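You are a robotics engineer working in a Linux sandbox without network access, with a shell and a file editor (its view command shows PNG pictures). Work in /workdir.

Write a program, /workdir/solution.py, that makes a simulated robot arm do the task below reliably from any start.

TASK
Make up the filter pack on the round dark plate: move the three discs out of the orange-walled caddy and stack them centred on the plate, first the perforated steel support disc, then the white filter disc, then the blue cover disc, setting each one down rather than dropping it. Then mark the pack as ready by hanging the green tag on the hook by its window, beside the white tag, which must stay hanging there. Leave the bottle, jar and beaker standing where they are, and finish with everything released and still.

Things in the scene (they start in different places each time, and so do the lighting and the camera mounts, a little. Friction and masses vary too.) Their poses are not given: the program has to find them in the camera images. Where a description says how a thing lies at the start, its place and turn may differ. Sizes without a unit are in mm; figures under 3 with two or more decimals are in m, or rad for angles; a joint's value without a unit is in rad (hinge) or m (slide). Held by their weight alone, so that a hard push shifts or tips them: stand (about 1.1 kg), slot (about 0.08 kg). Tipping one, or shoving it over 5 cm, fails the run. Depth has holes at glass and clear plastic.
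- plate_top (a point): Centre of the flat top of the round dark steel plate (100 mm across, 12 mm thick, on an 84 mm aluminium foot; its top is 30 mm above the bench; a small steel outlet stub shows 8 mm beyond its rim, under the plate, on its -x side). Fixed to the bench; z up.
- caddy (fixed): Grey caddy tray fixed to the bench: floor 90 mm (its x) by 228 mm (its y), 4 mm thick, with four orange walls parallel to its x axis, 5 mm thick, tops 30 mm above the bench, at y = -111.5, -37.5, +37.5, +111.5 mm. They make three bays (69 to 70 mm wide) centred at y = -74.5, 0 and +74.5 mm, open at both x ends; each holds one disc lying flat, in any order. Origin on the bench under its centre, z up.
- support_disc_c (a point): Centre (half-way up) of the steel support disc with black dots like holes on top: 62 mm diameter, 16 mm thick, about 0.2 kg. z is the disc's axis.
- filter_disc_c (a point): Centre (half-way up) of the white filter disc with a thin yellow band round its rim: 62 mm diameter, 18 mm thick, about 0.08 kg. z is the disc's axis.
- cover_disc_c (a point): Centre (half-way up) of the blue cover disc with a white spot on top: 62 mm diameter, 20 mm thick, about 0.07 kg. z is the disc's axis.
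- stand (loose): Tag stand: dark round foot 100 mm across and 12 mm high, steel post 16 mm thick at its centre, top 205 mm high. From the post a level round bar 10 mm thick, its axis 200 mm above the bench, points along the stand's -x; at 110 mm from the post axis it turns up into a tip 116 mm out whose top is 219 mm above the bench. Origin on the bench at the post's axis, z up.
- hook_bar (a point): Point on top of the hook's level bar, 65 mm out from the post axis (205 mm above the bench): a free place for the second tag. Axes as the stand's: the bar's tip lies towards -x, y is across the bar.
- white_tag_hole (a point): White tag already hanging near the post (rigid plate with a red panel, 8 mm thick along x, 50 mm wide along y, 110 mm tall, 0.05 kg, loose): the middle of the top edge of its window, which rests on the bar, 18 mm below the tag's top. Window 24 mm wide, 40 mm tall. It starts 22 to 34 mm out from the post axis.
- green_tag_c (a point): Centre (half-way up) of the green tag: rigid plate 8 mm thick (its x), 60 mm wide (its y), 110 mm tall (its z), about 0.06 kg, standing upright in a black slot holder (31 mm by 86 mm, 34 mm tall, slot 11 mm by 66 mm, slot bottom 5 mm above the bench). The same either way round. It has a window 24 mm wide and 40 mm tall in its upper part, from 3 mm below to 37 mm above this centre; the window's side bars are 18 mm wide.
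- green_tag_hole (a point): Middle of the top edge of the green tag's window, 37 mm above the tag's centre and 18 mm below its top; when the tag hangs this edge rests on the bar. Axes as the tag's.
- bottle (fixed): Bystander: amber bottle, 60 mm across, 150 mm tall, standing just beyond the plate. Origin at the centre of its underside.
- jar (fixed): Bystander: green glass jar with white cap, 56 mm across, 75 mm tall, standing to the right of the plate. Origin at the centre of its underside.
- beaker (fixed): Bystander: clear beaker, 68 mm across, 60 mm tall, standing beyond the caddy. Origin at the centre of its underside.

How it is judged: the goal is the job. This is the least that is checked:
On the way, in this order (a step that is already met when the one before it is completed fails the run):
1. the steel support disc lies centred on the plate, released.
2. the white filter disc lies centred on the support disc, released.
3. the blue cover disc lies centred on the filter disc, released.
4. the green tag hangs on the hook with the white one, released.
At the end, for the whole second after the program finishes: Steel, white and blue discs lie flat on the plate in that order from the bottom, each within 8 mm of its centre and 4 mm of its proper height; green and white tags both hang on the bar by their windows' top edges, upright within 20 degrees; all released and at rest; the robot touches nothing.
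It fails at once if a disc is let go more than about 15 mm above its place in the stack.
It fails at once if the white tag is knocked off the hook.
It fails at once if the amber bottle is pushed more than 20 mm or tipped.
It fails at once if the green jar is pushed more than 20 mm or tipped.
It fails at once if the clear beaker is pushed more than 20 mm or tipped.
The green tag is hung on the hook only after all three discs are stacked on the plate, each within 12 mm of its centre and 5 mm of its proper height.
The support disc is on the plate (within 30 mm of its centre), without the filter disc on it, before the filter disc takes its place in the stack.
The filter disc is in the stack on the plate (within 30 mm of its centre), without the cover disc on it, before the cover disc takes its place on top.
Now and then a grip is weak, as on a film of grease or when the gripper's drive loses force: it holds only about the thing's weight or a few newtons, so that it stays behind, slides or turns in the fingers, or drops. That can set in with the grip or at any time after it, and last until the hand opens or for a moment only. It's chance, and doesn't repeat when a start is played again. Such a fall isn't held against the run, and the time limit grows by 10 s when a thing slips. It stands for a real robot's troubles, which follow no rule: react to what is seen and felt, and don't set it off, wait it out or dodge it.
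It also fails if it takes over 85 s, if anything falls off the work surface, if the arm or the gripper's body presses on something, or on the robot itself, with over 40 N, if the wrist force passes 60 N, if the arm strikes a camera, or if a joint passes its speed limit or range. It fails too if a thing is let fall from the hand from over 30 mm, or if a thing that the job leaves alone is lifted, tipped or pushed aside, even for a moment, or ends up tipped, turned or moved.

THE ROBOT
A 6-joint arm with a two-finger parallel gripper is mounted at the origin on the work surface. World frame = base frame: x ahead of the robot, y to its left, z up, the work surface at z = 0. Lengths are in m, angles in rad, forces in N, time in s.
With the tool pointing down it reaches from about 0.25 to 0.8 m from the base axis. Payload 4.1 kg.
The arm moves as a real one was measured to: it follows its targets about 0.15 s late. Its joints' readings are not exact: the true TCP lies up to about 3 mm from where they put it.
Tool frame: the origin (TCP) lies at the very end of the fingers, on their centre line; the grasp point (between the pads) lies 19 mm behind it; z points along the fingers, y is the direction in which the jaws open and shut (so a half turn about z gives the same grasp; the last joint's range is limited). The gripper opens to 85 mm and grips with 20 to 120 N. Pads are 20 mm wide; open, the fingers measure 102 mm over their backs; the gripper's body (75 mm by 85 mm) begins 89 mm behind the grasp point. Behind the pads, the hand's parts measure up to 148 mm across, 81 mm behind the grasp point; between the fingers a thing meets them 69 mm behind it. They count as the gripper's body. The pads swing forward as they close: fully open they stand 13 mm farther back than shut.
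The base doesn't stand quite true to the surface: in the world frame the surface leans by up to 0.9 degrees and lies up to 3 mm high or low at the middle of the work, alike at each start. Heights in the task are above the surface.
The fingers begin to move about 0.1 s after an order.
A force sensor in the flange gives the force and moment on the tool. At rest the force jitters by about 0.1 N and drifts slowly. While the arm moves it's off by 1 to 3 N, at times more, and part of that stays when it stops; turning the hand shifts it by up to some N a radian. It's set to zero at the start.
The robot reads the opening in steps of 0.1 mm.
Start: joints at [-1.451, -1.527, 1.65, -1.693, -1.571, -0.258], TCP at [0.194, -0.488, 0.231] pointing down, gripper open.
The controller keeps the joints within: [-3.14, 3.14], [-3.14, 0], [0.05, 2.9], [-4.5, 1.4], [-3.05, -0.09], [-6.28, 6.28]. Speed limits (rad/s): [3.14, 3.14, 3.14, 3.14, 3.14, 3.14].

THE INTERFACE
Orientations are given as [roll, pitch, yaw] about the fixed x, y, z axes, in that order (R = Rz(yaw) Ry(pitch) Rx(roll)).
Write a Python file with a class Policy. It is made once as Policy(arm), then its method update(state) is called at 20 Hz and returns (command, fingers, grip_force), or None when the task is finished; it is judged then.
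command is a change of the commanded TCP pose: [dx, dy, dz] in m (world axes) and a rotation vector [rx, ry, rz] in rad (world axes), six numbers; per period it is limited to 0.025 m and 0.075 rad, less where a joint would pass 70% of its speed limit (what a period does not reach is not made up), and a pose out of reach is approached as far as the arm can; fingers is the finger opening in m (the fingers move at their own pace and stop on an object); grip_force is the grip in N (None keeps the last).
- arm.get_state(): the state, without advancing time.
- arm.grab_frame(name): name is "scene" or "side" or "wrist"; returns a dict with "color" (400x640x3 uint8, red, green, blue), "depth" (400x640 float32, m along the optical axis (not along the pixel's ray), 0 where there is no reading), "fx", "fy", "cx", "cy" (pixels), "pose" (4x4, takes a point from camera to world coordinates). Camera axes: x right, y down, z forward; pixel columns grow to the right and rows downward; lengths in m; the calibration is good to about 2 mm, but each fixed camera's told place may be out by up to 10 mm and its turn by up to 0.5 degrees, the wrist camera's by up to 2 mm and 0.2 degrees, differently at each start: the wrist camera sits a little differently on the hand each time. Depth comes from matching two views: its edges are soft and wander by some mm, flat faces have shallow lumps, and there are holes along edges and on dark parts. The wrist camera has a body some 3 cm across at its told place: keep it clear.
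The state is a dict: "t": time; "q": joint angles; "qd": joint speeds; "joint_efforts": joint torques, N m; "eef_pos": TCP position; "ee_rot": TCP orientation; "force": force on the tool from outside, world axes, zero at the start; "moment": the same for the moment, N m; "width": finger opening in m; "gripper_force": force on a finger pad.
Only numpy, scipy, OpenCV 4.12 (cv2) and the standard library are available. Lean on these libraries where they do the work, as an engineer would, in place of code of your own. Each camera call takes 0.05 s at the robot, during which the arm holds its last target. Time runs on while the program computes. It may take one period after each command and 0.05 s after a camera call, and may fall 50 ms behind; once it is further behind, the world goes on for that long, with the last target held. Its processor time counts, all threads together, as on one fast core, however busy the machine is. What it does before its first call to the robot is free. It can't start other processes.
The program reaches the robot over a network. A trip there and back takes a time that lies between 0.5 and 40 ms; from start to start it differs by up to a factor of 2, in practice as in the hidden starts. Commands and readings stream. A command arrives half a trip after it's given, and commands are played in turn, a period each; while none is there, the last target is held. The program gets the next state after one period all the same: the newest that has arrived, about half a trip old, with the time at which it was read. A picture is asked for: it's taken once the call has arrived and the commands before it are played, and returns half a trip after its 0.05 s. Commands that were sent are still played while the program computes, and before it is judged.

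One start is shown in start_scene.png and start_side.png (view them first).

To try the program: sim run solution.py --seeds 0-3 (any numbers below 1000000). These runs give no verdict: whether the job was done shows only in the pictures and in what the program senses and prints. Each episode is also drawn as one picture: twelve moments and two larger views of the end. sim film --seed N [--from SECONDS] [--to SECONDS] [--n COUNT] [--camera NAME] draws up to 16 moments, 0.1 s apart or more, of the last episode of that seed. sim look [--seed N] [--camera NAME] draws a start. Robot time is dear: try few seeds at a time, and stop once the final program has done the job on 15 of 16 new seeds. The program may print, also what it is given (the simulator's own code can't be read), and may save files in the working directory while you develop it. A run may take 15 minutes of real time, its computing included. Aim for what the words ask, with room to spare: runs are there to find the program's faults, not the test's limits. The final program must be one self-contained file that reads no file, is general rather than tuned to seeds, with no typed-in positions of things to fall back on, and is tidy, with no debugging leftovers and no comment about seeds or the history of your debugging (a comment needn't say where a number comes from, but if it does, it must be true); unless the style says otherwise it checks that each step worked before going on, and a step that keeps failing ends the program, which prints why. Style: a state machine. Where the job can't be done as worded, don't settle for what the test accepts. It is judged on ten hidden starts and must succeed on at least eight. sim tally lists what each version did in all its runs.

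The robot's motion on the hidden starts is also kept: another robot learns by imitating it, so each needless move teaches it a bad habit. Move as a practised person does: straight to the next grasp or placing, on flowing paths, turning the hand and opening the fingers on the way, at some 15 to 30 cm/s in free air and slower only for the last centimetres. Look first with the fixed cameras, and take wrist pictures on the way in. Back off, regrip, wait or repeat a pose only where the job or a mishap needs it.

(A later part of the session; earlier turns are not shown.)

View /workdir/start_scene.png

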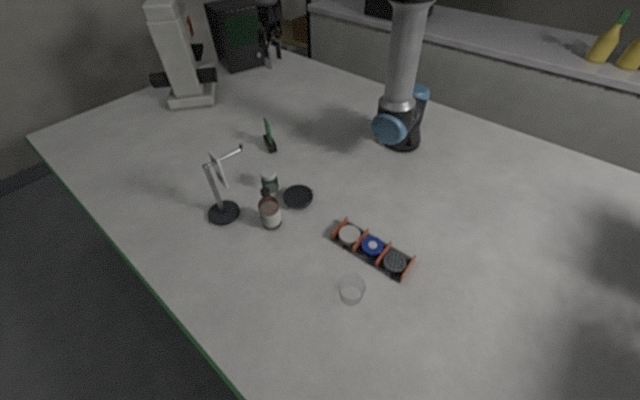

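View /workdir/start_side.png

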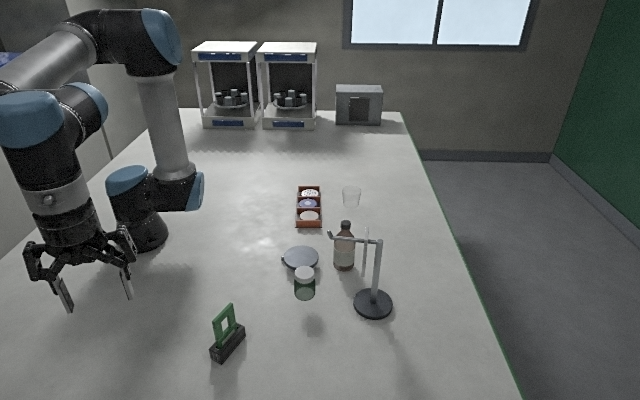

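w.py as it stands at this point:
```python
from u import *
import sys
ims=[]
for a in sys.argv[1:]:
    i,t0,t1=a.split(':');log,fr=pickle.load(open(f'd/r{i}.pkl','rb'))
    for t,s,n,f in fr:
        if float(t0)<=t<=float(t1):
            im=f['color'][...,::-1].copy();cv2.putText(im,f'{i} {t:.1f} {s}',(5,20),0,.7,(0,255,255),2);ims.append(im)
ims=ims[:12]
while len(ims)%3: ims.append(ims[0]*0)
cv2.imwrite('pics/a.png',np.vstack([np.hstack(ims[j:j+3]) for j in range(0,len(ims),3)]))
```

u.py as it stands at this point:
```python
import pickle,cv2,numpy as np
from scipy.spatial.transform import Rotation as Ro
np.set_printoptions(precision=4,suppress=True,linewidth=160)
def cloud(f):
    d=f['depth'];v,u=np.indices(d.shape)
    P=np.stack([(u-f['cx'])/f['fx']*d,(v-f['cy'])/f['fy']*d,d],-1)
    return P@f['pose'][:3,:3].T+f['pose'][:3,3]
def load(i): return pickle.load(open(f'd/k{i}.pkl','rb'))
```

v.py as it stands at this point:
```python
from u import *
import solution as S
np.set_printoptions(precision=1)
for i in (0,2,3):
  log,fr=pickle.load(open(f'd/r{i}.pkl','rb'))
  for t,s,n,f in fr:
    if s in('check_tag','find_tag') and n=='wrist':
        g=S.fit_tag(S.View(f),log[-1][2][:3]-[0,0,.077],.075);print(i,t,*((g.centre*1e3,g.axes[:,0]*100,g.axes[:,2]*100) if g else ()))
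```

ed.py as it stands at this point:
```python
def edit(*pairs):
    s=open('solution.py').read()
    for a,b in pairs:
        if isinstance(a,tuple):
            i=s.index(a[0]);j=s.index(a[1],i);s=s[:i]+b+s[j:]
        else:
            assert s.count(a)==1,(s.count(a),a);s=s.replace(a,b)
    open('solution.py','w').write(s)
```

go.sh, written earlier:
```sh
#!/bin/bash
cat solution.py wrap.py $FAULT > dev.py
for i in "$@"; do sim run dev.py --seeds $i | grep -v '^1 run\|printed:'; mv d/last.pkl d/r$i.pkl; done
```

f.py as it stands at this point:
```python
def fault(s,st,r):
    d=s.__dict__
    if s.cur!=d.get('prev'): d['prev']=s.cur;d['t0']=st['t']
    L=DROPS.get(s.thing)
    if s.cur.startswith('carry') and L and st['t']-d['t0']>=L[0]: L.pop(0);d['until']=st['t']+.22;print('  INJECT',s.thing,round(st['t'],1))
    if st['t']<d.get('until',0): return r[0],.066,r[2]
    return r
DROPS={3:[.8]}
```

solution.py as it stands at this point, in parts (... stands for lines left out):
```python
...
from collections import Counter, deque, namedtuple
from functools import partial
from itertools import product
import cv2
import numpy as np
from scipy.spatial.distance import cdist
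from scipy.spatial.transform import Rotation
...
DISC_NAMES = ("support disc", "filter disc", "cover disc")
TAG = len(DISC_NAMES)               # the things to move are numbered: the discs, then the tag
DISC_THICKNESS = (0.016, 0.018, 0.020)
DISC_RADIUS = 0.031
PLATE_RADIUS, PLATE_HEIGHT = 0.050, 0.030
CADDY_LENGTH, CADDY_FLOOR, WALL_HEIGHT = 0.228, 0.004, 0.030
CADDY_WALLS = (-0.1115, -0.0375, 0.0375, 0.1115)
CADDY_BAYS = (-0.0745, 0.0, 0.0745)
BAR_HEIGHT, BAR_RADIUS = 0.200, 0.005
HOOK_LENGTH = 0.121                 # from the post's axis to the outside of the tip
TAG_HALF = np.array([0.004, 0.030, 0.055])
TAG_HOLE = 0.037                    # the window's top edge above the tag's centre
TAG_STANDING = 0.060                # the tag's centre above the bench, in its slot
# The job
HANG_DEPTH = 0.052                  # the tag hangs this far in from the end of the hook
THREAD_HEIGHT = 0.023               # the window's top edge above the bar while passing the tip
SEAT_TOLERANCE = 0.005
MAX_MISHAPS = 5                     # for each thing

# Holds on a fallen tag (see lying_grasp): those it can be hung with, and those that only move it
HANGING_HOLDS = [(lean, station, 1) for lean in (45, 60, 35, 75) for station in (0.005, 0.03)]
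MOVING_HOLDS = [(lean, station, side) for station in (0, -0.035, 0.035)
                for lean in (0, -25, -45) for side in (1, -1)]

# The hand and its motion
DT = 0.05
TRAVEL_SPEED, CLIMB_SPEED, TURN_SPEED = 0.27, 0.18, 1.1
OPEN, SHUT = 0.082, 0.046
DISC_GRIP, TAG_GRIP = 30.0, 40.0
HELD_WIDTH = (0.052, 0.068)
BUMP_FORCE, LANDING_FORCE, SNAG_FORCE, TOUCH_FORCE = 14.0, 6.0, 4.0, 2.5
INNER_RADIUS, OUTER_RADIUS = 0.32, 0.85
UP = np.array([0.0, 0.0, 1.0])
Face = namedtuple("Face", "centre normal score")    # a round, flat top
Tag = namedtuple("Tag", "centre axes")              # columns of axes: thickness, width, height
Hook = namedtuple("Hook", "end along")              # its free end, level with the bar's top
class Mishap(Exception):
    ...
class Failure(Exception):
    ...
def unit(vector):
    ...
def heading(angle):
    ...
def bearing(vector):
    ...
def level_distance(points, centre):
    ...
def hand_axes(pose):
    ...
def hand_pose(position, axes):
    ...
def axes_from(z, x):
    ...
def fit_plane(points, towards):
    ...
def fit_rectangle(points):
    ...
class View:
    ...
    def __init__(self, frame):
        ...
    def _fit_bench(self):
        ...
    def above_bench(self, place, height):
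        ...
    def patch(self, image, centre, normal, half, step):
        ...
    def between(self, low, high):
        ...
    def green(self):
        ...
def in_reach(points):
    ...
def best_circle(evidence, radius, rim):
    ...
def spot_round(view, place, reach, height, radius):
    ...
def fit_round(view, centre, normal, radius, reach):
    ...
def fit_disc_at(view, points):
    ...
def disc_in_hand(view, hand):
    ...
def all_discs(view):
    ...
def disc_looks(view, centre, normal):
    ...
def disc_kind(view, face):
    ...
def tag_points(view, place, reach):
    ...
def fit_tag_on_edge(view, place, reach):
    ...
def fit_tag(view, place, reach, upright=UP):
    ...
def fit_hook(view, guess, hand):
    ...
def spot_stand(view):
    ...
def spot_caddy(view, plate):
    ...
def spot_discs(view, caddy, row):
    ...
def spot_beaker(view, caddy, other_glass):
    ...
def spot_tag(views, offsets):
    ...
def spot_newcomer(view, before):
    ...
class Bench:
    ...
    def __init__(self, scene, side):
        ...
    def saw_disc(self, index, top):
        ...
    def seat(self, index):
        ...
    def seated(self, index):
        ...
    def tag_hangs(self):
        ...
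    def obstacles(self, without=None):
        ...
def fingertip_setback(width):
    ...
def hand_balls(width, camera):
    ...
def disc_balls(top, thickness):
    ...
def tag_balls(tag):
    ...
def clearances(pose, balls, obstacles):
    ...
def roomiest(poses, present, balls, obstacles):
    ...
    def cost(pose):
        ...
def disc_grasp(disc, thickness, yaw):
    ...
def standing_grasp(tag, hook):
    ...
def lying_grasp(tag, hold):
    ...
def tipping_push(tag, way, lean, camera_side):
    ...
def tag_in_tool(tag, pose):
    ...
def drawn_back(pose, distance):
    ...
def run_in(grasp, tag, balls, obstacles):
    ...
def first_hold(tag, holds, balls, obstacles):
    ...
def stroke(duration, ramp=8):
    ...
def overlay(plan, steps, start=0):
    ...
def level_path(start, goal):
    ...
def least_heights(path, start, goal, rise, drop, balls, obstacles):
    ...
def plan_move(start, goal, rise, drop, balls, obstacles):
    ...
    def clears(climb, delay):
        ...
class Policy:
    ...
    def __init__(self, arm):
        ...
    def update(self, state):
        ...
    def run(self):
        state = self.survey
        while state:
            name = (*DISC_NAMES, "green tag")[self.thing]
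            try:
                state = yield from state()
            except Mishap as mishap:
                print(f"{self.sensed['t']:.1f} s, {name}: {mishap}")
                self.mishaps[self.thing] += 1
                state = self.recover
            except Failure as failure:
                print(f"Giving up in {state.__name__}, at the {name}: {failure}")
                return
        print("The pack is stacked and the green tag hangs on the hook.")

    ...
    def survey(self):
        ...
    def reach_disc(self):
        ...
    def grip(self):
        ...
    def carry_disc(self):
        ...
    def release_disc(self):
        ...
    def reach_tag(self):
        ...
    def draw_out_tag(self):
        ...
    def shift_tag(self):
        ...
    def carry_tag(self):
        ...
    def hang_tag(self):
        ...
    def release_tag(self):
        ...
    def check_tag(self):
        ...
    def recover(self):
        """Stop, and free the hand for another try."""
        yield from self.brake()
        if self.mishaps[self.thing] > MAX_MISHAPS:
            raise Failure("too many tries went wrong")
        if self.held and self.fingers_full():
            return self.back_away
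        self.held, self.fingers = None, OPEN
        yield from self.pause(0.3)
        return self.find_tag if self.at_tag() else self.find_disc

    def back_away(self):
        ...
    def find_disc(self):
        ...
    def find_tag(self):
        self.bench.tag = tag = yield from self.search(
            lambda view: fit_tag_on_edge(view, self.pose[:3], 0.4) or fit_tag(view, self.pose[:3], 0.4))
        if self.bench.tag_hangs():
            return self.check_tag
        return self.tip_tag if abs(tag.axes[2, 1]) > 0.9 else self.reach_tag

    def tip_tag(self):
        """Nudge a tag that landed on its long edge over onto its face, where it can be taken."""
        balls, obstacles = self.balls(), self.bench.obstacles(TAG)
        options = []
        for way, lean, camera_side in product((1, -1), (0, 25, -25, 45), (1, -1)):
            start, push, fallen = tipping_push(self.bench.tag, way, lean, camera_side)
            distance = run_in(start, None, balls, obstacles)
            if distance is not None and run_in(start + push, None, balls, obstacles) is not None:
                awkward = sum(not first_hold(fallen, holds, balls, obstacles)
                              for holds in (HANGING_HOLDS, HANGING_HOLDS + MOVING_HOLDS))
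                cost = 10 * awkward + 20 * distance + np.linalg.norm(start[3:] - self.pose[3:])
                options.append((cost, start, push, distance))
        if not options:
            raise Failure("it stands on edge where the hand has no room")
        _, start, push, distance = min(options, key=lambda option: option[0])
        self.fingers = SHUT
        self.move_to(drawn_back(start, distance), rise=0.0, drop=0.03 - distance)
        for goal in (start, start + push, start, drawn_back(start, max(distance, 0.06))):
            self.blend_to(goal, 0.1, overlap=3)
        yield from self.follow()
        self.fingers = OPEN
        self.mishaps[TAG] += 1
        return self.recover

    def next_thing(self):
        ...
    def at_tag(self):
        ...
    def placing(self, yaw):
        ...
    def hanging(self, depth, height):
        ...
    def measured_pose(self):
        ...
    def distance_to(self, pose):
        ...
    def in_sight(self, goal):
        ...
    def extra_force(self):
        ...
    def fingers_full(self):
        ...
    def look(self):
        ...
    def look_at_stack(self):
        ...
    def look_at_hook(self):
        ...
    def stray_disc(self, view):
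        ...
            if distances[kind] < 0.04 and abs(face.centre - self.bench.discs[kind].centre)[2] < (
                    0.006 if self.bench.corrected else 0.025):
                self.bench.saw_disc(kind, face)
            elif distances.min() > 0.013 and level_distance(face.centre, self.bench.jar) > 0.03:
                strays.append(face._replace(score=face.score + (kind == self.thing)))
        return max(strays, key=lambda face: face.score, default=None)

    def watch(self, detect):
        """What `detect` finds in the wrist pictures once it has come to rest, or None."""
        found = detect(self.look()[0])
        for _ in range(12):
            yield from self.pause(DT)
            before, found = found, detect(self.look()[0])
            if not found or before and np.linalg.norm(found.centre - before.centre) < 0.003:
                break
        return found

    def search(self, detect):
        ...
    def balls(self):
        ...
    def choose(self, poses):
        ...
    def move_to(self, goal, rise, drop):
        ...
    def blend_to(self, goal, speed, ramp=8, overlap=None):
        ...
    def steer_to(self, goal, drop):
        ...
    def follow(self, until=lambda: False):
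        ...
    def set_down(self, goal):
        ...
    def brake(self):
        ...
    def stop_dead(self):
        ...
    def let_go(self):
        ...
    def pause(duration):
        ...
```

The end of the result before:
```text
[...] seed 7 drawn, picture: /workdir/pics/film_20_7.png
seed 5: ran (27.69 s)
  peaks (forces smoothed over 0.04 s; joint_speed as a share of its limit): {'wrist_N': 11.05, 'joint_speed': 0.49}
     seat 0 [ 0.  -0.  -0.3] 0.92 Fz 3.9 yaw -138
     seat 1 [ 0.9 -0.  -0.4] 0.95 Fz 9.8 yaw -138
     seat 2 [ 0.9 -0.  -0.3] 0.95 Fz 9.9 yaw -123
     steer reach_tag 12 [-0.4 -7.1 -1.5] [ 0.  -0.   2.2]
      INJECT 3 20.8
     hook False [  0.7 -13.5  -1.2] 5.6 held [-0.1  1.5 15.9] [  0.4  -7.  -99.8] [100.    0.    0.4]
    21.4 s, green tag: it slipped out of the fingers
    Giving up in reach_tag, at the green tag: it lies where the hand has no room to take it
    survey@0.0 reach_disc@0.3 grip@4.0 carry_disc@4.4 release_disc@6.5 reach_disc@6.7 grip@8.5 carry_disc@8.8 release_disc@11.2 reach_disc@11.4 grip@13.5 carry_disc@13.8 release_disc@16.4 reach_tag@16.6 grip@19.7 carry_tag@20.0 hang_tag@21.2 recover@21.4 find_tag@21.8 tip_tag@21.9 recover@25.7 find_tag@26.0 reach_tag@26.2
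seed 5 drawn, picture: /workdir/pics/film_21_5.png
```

```bash
cd /workdir; python3 w.py 5:21.75:28; cat > v.py <<'E'
from u import *
import solution as S
log,fr=pickle.load(open('d/r5.pkl','rb'));b=S.Bench(S.View(fr[1][3]),S.View(fr[2][3]))
b.saw_disc(0,b.discs[0]._replace(centre=b.discs[0].centre+[-.0045,.005,0]));b.hook=S.Hook(np.array([.4504,-.2026,.2106]),np.array([.994,.108,0]))
t=S.fit_tag(S.View(fr[-3][3]),log[-1][2][:3],.4);print(t,b.holder.centre)
B=S.hand_balls(S.OPEN,[.0665,-.0237,-.19]);O=b.obstacles(3)
for h in S.HANGING_HOLDS+S.MOVING_HOLDS:
    g=S.lying_grasp(t,h);c=S.clearances(g,B,O);print(h,S.drawn_back(g,.3)[:3],c.min().round(3),B[c.argmin()])
E
python3 v.py
```

View /workdir/pics/a.png

```text
Tag(centre=array([ 0.4504, -0.2568,  0.0093]), axes=array([[-0.0092, -0.9998,  0.0175],
       [ 0.0194, -0.0176, -0.9997],
       [ 0.9998, -0.0089,  0.0196]])) [ 0.3937 -0.3345  0.0084]
(45, 0.005, 1) [ 0.4521 -0.4654  0.2271] -0.004 [ 0.006   0.0455 -0.037   0.0045]
(45, 0.03, 1) [ 0.4526 -0.4904  0.2276] -0.012 [ 0.006   0.0455 -0.0165  0.0045]
(60, 0.005, 1) [ 0.4535 -0.5133  0.1689] -0.01 [ 0.     0.044 -0.062  0.013]
(60, 0.03, 1) [ 0.4539 -0.5383  0.1694] -0.012 [ 0.006   0.0455 -0.0165  0.0045]
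(35, 0.005, 1) [ 0.4512 -0.4256  0.2578] -0.001 [ 0.006   0.0455 -0.037   0.0045]
(35, 0.03, 1) [ 0.4516 -0.4506  0.2582] -0.012 [ 0.006   0.0455 -0.0165  0.0045]
(75, 0.005, 1) [ 0.4547 -0.544   0.0997] -0.019 [ 0.      0.0535 -0.1     0.02  ]
(75, 0.03, 1) [ 0.4551 -0.569   0.1001] -0.018 [ 0.      0.0535 -0.1     0.02  ]
(0, 0, 1) [ 0.4477 -0.2511  0.3012] -0.006 [ 0.    0.   -0.22  0.05]
(0, 0, -1) [ 0.4477 -0.2511  0.3012] -0.006 [ 0.    0.   -0.22  0.05]
(-25, 0, 1) [ 0.4458 -0.1274  0.2759] -0.017 [ 0.    0.   -0.22  0.05]
(-25, 0, -1) [ 0.4458 -0.1274  0.2759] -0.017 [ 0.    0.   -0.22  0.05]
(-45, 0, 1) [ 0.4448 -0.0449  0.2188] -0.001 [ 0.0665 -0.0237 -0.19    0.025 ]
(-45, 0, -1) [ 0.4448 -0.0449  0.2188] 0.02 [ 0.      0.0535 -0.1     0.02  ]
(0, -0.035, 1) [ 0.4471 -0.2161  0.3005] -0.039 [ 0.    0.   -0.22  0.05]
(0, -0.035, -1) [ 0.4471 -0.2161  0.3005] -0.039 [ 0.    0.   -0.22  0.05]
(-25, -0.035, 1) [ 0.4451 -0.0924  0.2752] -0.03 [ 0.0665 -0.0237 -0.19    0.025 ]
(-25, -0.035, -1) [ 0.4451 -0.0924  0.2752] 0.008 [ 0.      0.0535 -0.1     0.02  ]
(-45, -0.035, 1) [ 0.4442 -0.0099  0.2181] 0.024 [-0.006  -0.0455 -0.0165  0.0045]
(-45, -0.035, -1) [ 0.4442 -0.0099  0.2181] 0.024 [ 0.006   0.0455 -0.0165  0.0045]
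(0, 0.035, 1) [ 0.4483 -0.2861  0.3019] -0.012 [ 0.006   0.0455 -0.0165  0.0045]
(0, 0.035, -1) [ 0.4483 -0.2861  0.3019] -0.012 [-0.006  -0.0455 -0.0165  0.0045]
(-25, 0.035, 1) [ 0.4464 -0.1624  0.2766] -0.046 [ 0.    0.   -0.22  0.05]
(-25, 0.035, -1) [ 0.4464 -0.1624  0.2766] -0.046 [ 0.    0.   -0.22  0.05]
(-45, 0.035, 1) [ 0.4454 -0.0799  0.2195] -0.016 [ 0.0665 -0.0237 -0.19    0.025 ]
(-45, 0.035, -1) [ 0.4454 -0.0799  0.2195] -0.005 [-0.006  -0.0455 -0.0165  0.0045]
```

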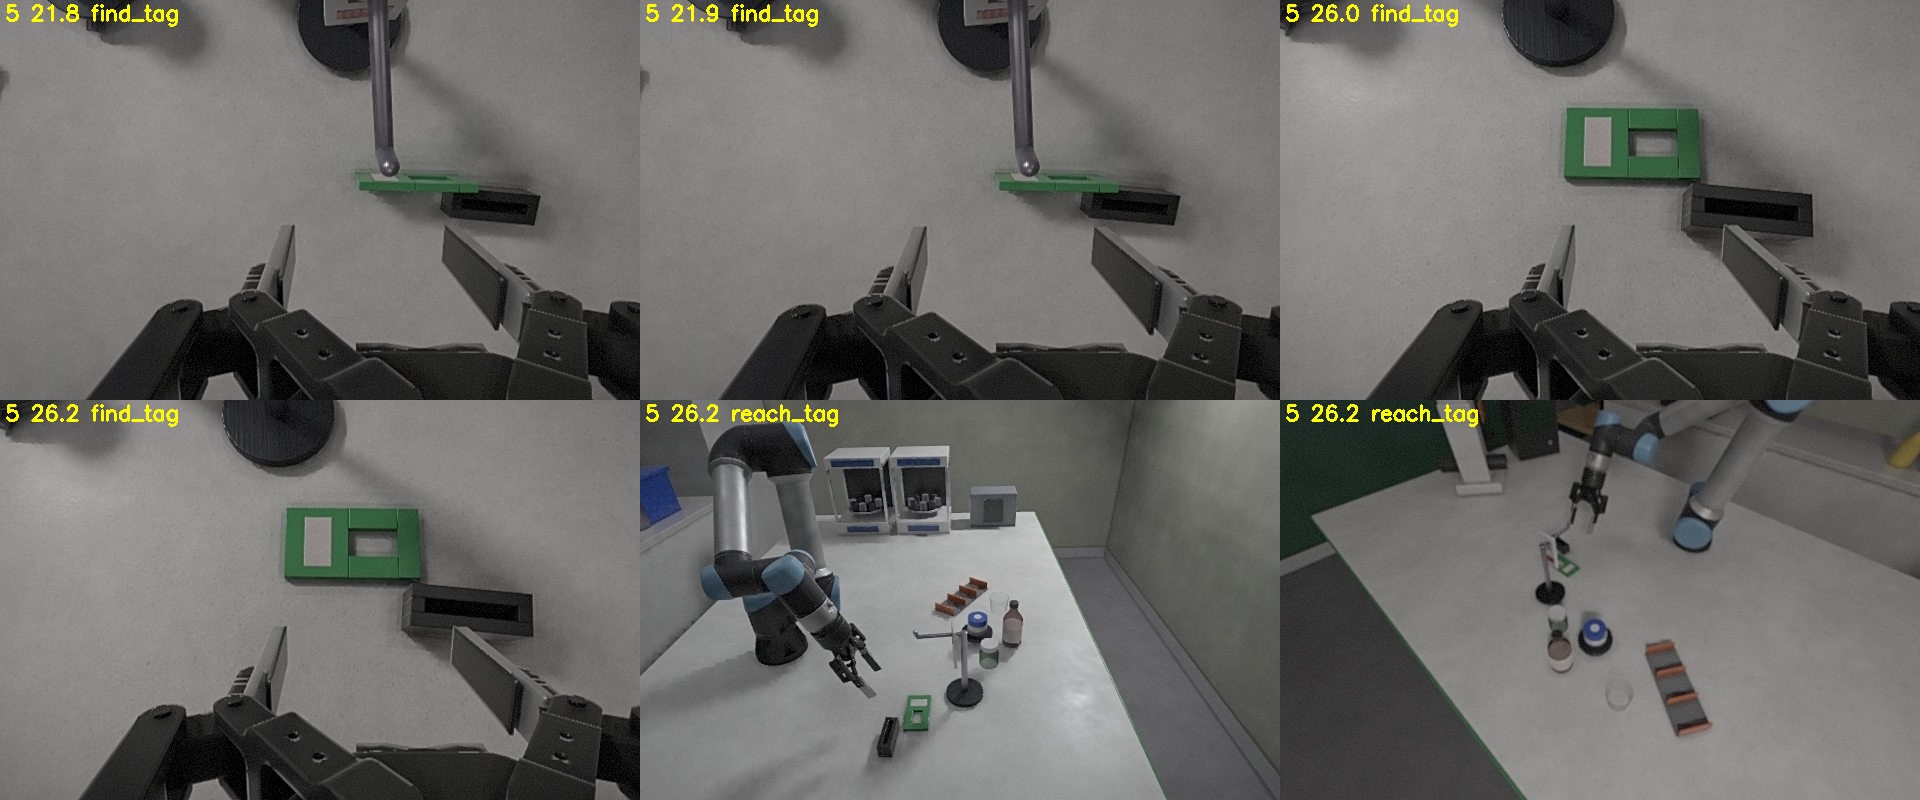

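```bash
cd /workdir; python3 - <<'E'
from ed import edit
edit(
("HANGING_HOLDS = [(lean, station, 1) for lean in (45, 60, 35, 75) for station in (0.005, 0.03)]",
 "HANGING_HOLDS = [(lean, station, 1) for lean in (45, 60, 35, 75)\n                 for station in (0.005, 0.03, -0.01, -0.022)]"),
("                self.mishaps[self.thing] += 1\n",""),
("        self.fingers = OPEN\n        self.mishaps[TAG] += 1\n",""),
("        if self.mishaps[self.thing] > MAX","        self.mishaps[self.thing] += 1\n        if self.mishaps[self.thing] > MAX"),
('''        self.bench.tag = tag = yield from self.search(
            lambda view: fit_tag_on_edge(view, self.pose[:3], 0.4) or fit_tag(view, self.pose[:3], 0.4))
''','''        self.bench.tag = tag = yield from self.search(self.stray_tag)
'''),
("    def watch(self",'''    def stray_tag(self, view):
        return fit_tag_on_edge(view, self.pose[:3], 0.4) or fit_tag(view, self.pose[:3], 0.4)

    def watch(self'''),
)
E
(cat fault.py; echo 'DROPS={3:[.8]}')>f.py; FAULT=f.py ./go.sh 5 | grep -v 'steer .*disc'
(cat fault.py; echo 'DROPS={3:[.05,.25]}')>f.py; FAULT=f.py ./go.sh 8 | grep -v 'steer .*disc'; ./go.sh 9 10 11
```

```text
seed 5: ran (38.57 s, 0.05 s of it while the program computed)
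  peaks (forces smoothed over 0.04 s; joint_speed as a share of its limit): {'wrist_N': 13.01, 'joint_speed': 0.68}
     seat 0 [ 0.  -0.  -0.3] 0.92 Fz 3.9 yaw -138
     seat 1 [ 0.9 -0.  -0.4] 0.95 Fz 9.8 yaw -138
     seat 2 [ 0.9 -0.  -0.3] 0.95 Fz 9.9 yaw -123
     steer reach_tag 12 [-0.4 -7.1 -1.5] [ 0.  -0.   2.2]
      INJECT 3 20.8
     hook False [  0.7 -13.5  -1.2] 5.6 held [-0.1  1.5 15.9] [  0.4  -7.  -99.8] [100.    0.    0.4]
    21.4 s, green tag: it slipped out of the fingers
     steer reach_tag 12 [ 0.4 -2.7 -0.6] [-0.6  0.9 -0.4]
     hook True [-3.5  1.4  0.7] -0.0 held [ 20.3  -0.2 -14.1] [ 81.8  -1.7 -57.5] [-57.5  -0.5 -81.8]
     hole [50.2 -0.6 -2. ]
    The pack is stacked and the green tag hangs on the hook.
    survey@0.0 reach_disc@0.3 grip@4.0 carry_disc@4.4 release_disc@6.5 reach_disc@6.7 grip@8.5 carry_disc@8.8 release_disc@11.2 reach_disc@11.4 grip@13.5 carry_disc@13.8 release_disc@16.4 reach_tag@16.6 grip@19.7 carry_tag@20.0 hang_tag@21.2 recover@21.4 find_tag@21.8 tip_tag@21.9 recover@25.7 find_tag@26.0 reach_tag@26.2 grip@29.5 carry_tag@30.7 hang_tag@33.8 release_tag@35.6 check_tag@36.5
seed 5 drawn, picture: /workdir/pics/film_22_5.png
seed 8: ran (31.46 s)
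  peaks (forces smoothed over 0.04 s; joint_speed as a share of its limit): {'wrist_N': 15.75, 'joint_speed': 0.49}
     seat 0 [ 0.6  0.6 -0.1] 0.94 Fz 8.9 yaw -91
     seat 1 [ 0.6 -0.  -0.1] 0.94 Fz 8.6 yaw -91
     seat 2 [ 0.9 -0.  -0.1] 0.94 Fz 8.0 yaw -91
     steer reach_tag 12 [ 2.5 -4.7 -2.6] [ 0.  -0.   0.7]
      INJECT 3 19.5
      INJECT 3 19.7
    20.2 s, green tag: it slipped out of the fingers
    22.5 s, green tag: it is not where it was expected
     steer reach_tag 12 [ 3.1  6.4 -2.1] [10.  -0.7  0.2]
     hook True [ 1.2 -3.6 -3.5] 1.8 held [ 0.1  1.4 15.4] [  1.9  -5.2 -99.8] [100.   -0.2   1.9]
     hole [51.7  1.  -0.3]
    The pack is stacked and the green tag hangs on the hook.
    survey@0.0 reach_disc@0.3 grip@3.9 carry_disc@4.2 release_disc@6.4 reach_disc@6.6 grip@8.8 carry_disc@9.2 release_disc@11.8 reach_disc@12.1 grip@14.1 carry_disc@14.4 release_disc@16.8 reach_tag@17.0 grip@19.1 carry_tag@19.5 recover@20.2 find_tag@20.7 reach_tag@21.7 recover@22.5 find_tag@23.1 reach_tag@24.3 grip@25.8 carry_tag@26.1 hang_tag@27.1 release_tag@28.7 check_tag@29.6
seed 8 drawn, picture: /workdir/pics/film_23_8.png
seed 9: ran (29.62 s)
  peaks (forces smoothed over 0.04 s; joint_speed as a share of its limit): {'wrist_N': 17.5, 'joint_speed': 0.44}
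     steer reach_disc 10 [ 2.1 -6.6  4.7] [-0. -0.  0.]
     steer carry_disc 12 [ 1.6  1.8 10. ] [ 0. -0.  0.] [ -0.3  -0.  -12.7] 0.82
     seat 0 [-0.  -0.  -0.2] 0.95 Fz 11.9 yaw -66
     steer reach_disc 9 [-0.6  0.   0.2] [-0.  0.  0.]
     steer carry_disc 13 [ 0.6 -0.3  0.8] [ 0. -0.  0.] [ -0.5   0.4 -20.3] 0.83
     seat 1 [ 0.6 -0.  -0.4] 0.95 Fz 17.4 yaw -66
     steer reach_disc 8 [-0.6 -1.5  0.5] [ 0. -0.  0.]
     steer carry_disc 13 [0.7 0.1 0.8] [ 0. -0.  0.] [  0.1   0.8 -22.3] 0.82
     seat 2 [ 0.9  0.6 -0.6] 0.94 Fz 19.9 yaw -66
     steer reach_tag 12 [0.6 1.  4.8] [-0.  0. -0.]
     hook True [ 3.8 -8.5  3.6] 5.5 held [ 0.3 -0.2 16.8] [  0.    3.5 -99.9] [100.    0.1   0. ]
     hole [51.6  2.1 -0.2]
    The pack is stacked and the green tag hangs on the hook.
    survey@0.0 reach_disc@0.3 grip@4.7 carry_disc@5.0 release_disc@8.5 reach_disc@8.7 grip@11.3 carry_disc@11.7 release_disc@14.9 reach_disc@15.1 grip@17.5 carry_disc@17.9 release_disc@20.9 reach_tag@21.1 grip@23.5 carry_tag@23.8 hang_tag@25.1 release_tag@26.8 check_tag@27.7
seed 9 drawn, picture: /workdir/pics/film_24_9.png
seed 10: ran (26.14 s)
  peaks (forces smoothed over 0.04 s; joint_speed as a share of its limit): {'wrist_N': 11.2, 'joint_speed': 0.47}
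     steer reach_disc 9 [-3.9 -4.5 -1.1] [0. 0. 0.]
     steer carry_disc 12 [-1.6 -3.9  1.9] [0. 0. 0.] [  0.6  -1.5 -18.1] 0.83
     seat 0 [ 0.6  0.6 -0.1] 0.94 Fz 6.7 yaw -70
     steer reach_disc 10 [-3.  -2.4 -0.3] [0. 0. 0.]
     steer carry_disc 12 [-1.6 -0.8  0.9] [-0.  0.  0.] [ -0.2  -2.1 -20.3] 0.83
     seat 1 [ 0.  -0.  -0.2] 0.94 Fz 5.7 yaw -55
     steer reach_disc 10 [-2.1 -2.4 -0.4] [ 0. -0.  0.]
     steer carry_disc 12 [-0.5 -1.   7.6] [-0.  0.  0.] [ -0.6  -1.4 -15.5] 0.82
     seat 2 [ 0.9  0.6 -0.3] 0.92 Fz 8.3 yaw -70
     steer reach_tag 12 [-0.5 -6.5  2.9] [ 0.  -0.   2.5]
     hook True [-1.6 -6.5  1.4] 1.5 held [-0.2 -4.6 22.5] [  1.    8.7 -99.6] [100.  -0.   1.]
     hole [51.4  1.6 -0.1]
    The pack is stacked and the green tag hangs on the hook.
    survey@0.0 reach_disc@0.3 grip@4.0 carry_disc@4.3 release_disc@6.5 reach_disc@6.7 grip@8.9 carry_disc@9.2 release_disc@11.9 reach_disc@12.1 grip@14.1 carry_disc@14.4 release_disc@16.9 reach_tag@17.1 grip@20.2 carry_tag@20.5 hang_tag@21.7 release_tag@23.4 check_tag@24.3
seed 10 drawn, picture: /workdir/pics/film_25_10.png
seed 11: ran (24.91 s)
  peaks (forces smoothed over 0.04 s; joint_speed as a share of its limit): {'wrist_N': 12.79, 'joint_speed': 0.54}
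     steer reach_disc 11 [5.1 9.3 5.1] [-0. -0. -0.]
     steer carry_disc 8 [-1.6 -3.   0.1] [-0. -0.  0.] [ -1.1   0.4 -18.4] 0.82
     seat 0 [ 0.6 -0.  -0. ] 0.94 Fz 14.9 yaw -119
     steer reach_disc 9 [ 0.  -0.9 -0.2] [0. 0. 0.]
     steer carry_disc 9 [ 0.1 -2.2  0.6] [0. 0. 0.] [ -0.8   0.6 -20.4] 0.83
     seat 1 [0.9 0.  0. ] 0.94 Fz 14.8 yaw -119
     steer reach_disc 8 [-0.9  1.5 -0.5] [0. 0. 0.]
     steer carry_disc 12 [ 0.2 -0.7  0.7] [0. 0. 0.] [ -0.5   0.6 -22.4] 0.82
     seat 2 [0.6 0.  0. ] 0.94 Fz 9.0 yaw -119
     steer reach_tag 12 [-5.7 -4.3 -1.5] [0.  0.  3.1]
     hook True [-4.5 -7.5  0.1] 2.4 held [ 0.3 -0.8 16.6] [  0.1   3.5 -99.9] [100.   -0.    0.1]
     hole [51.6  0.7 -0. ]
    The pack is stacked and the green tag hangs on the hook.
    survey@0.0 reach_disc@0.3 grip@4.4 carry_disc@4.8 release_disc@7.0 reach_disc@7.2 grip@8.9 carry_disc@9.2 release_disc@11.2 reach_disc@11.4 grip@12.9 carry_disc@13.2 release_disc@15.1 reach_tag@15.3 grip@18.3 carry_tag@18.7 hang_tag@20.5 release_tag@22.1 check_tag@23.0
seed 11 drawn, picture: /workdir/pics/film_26_11.png
```

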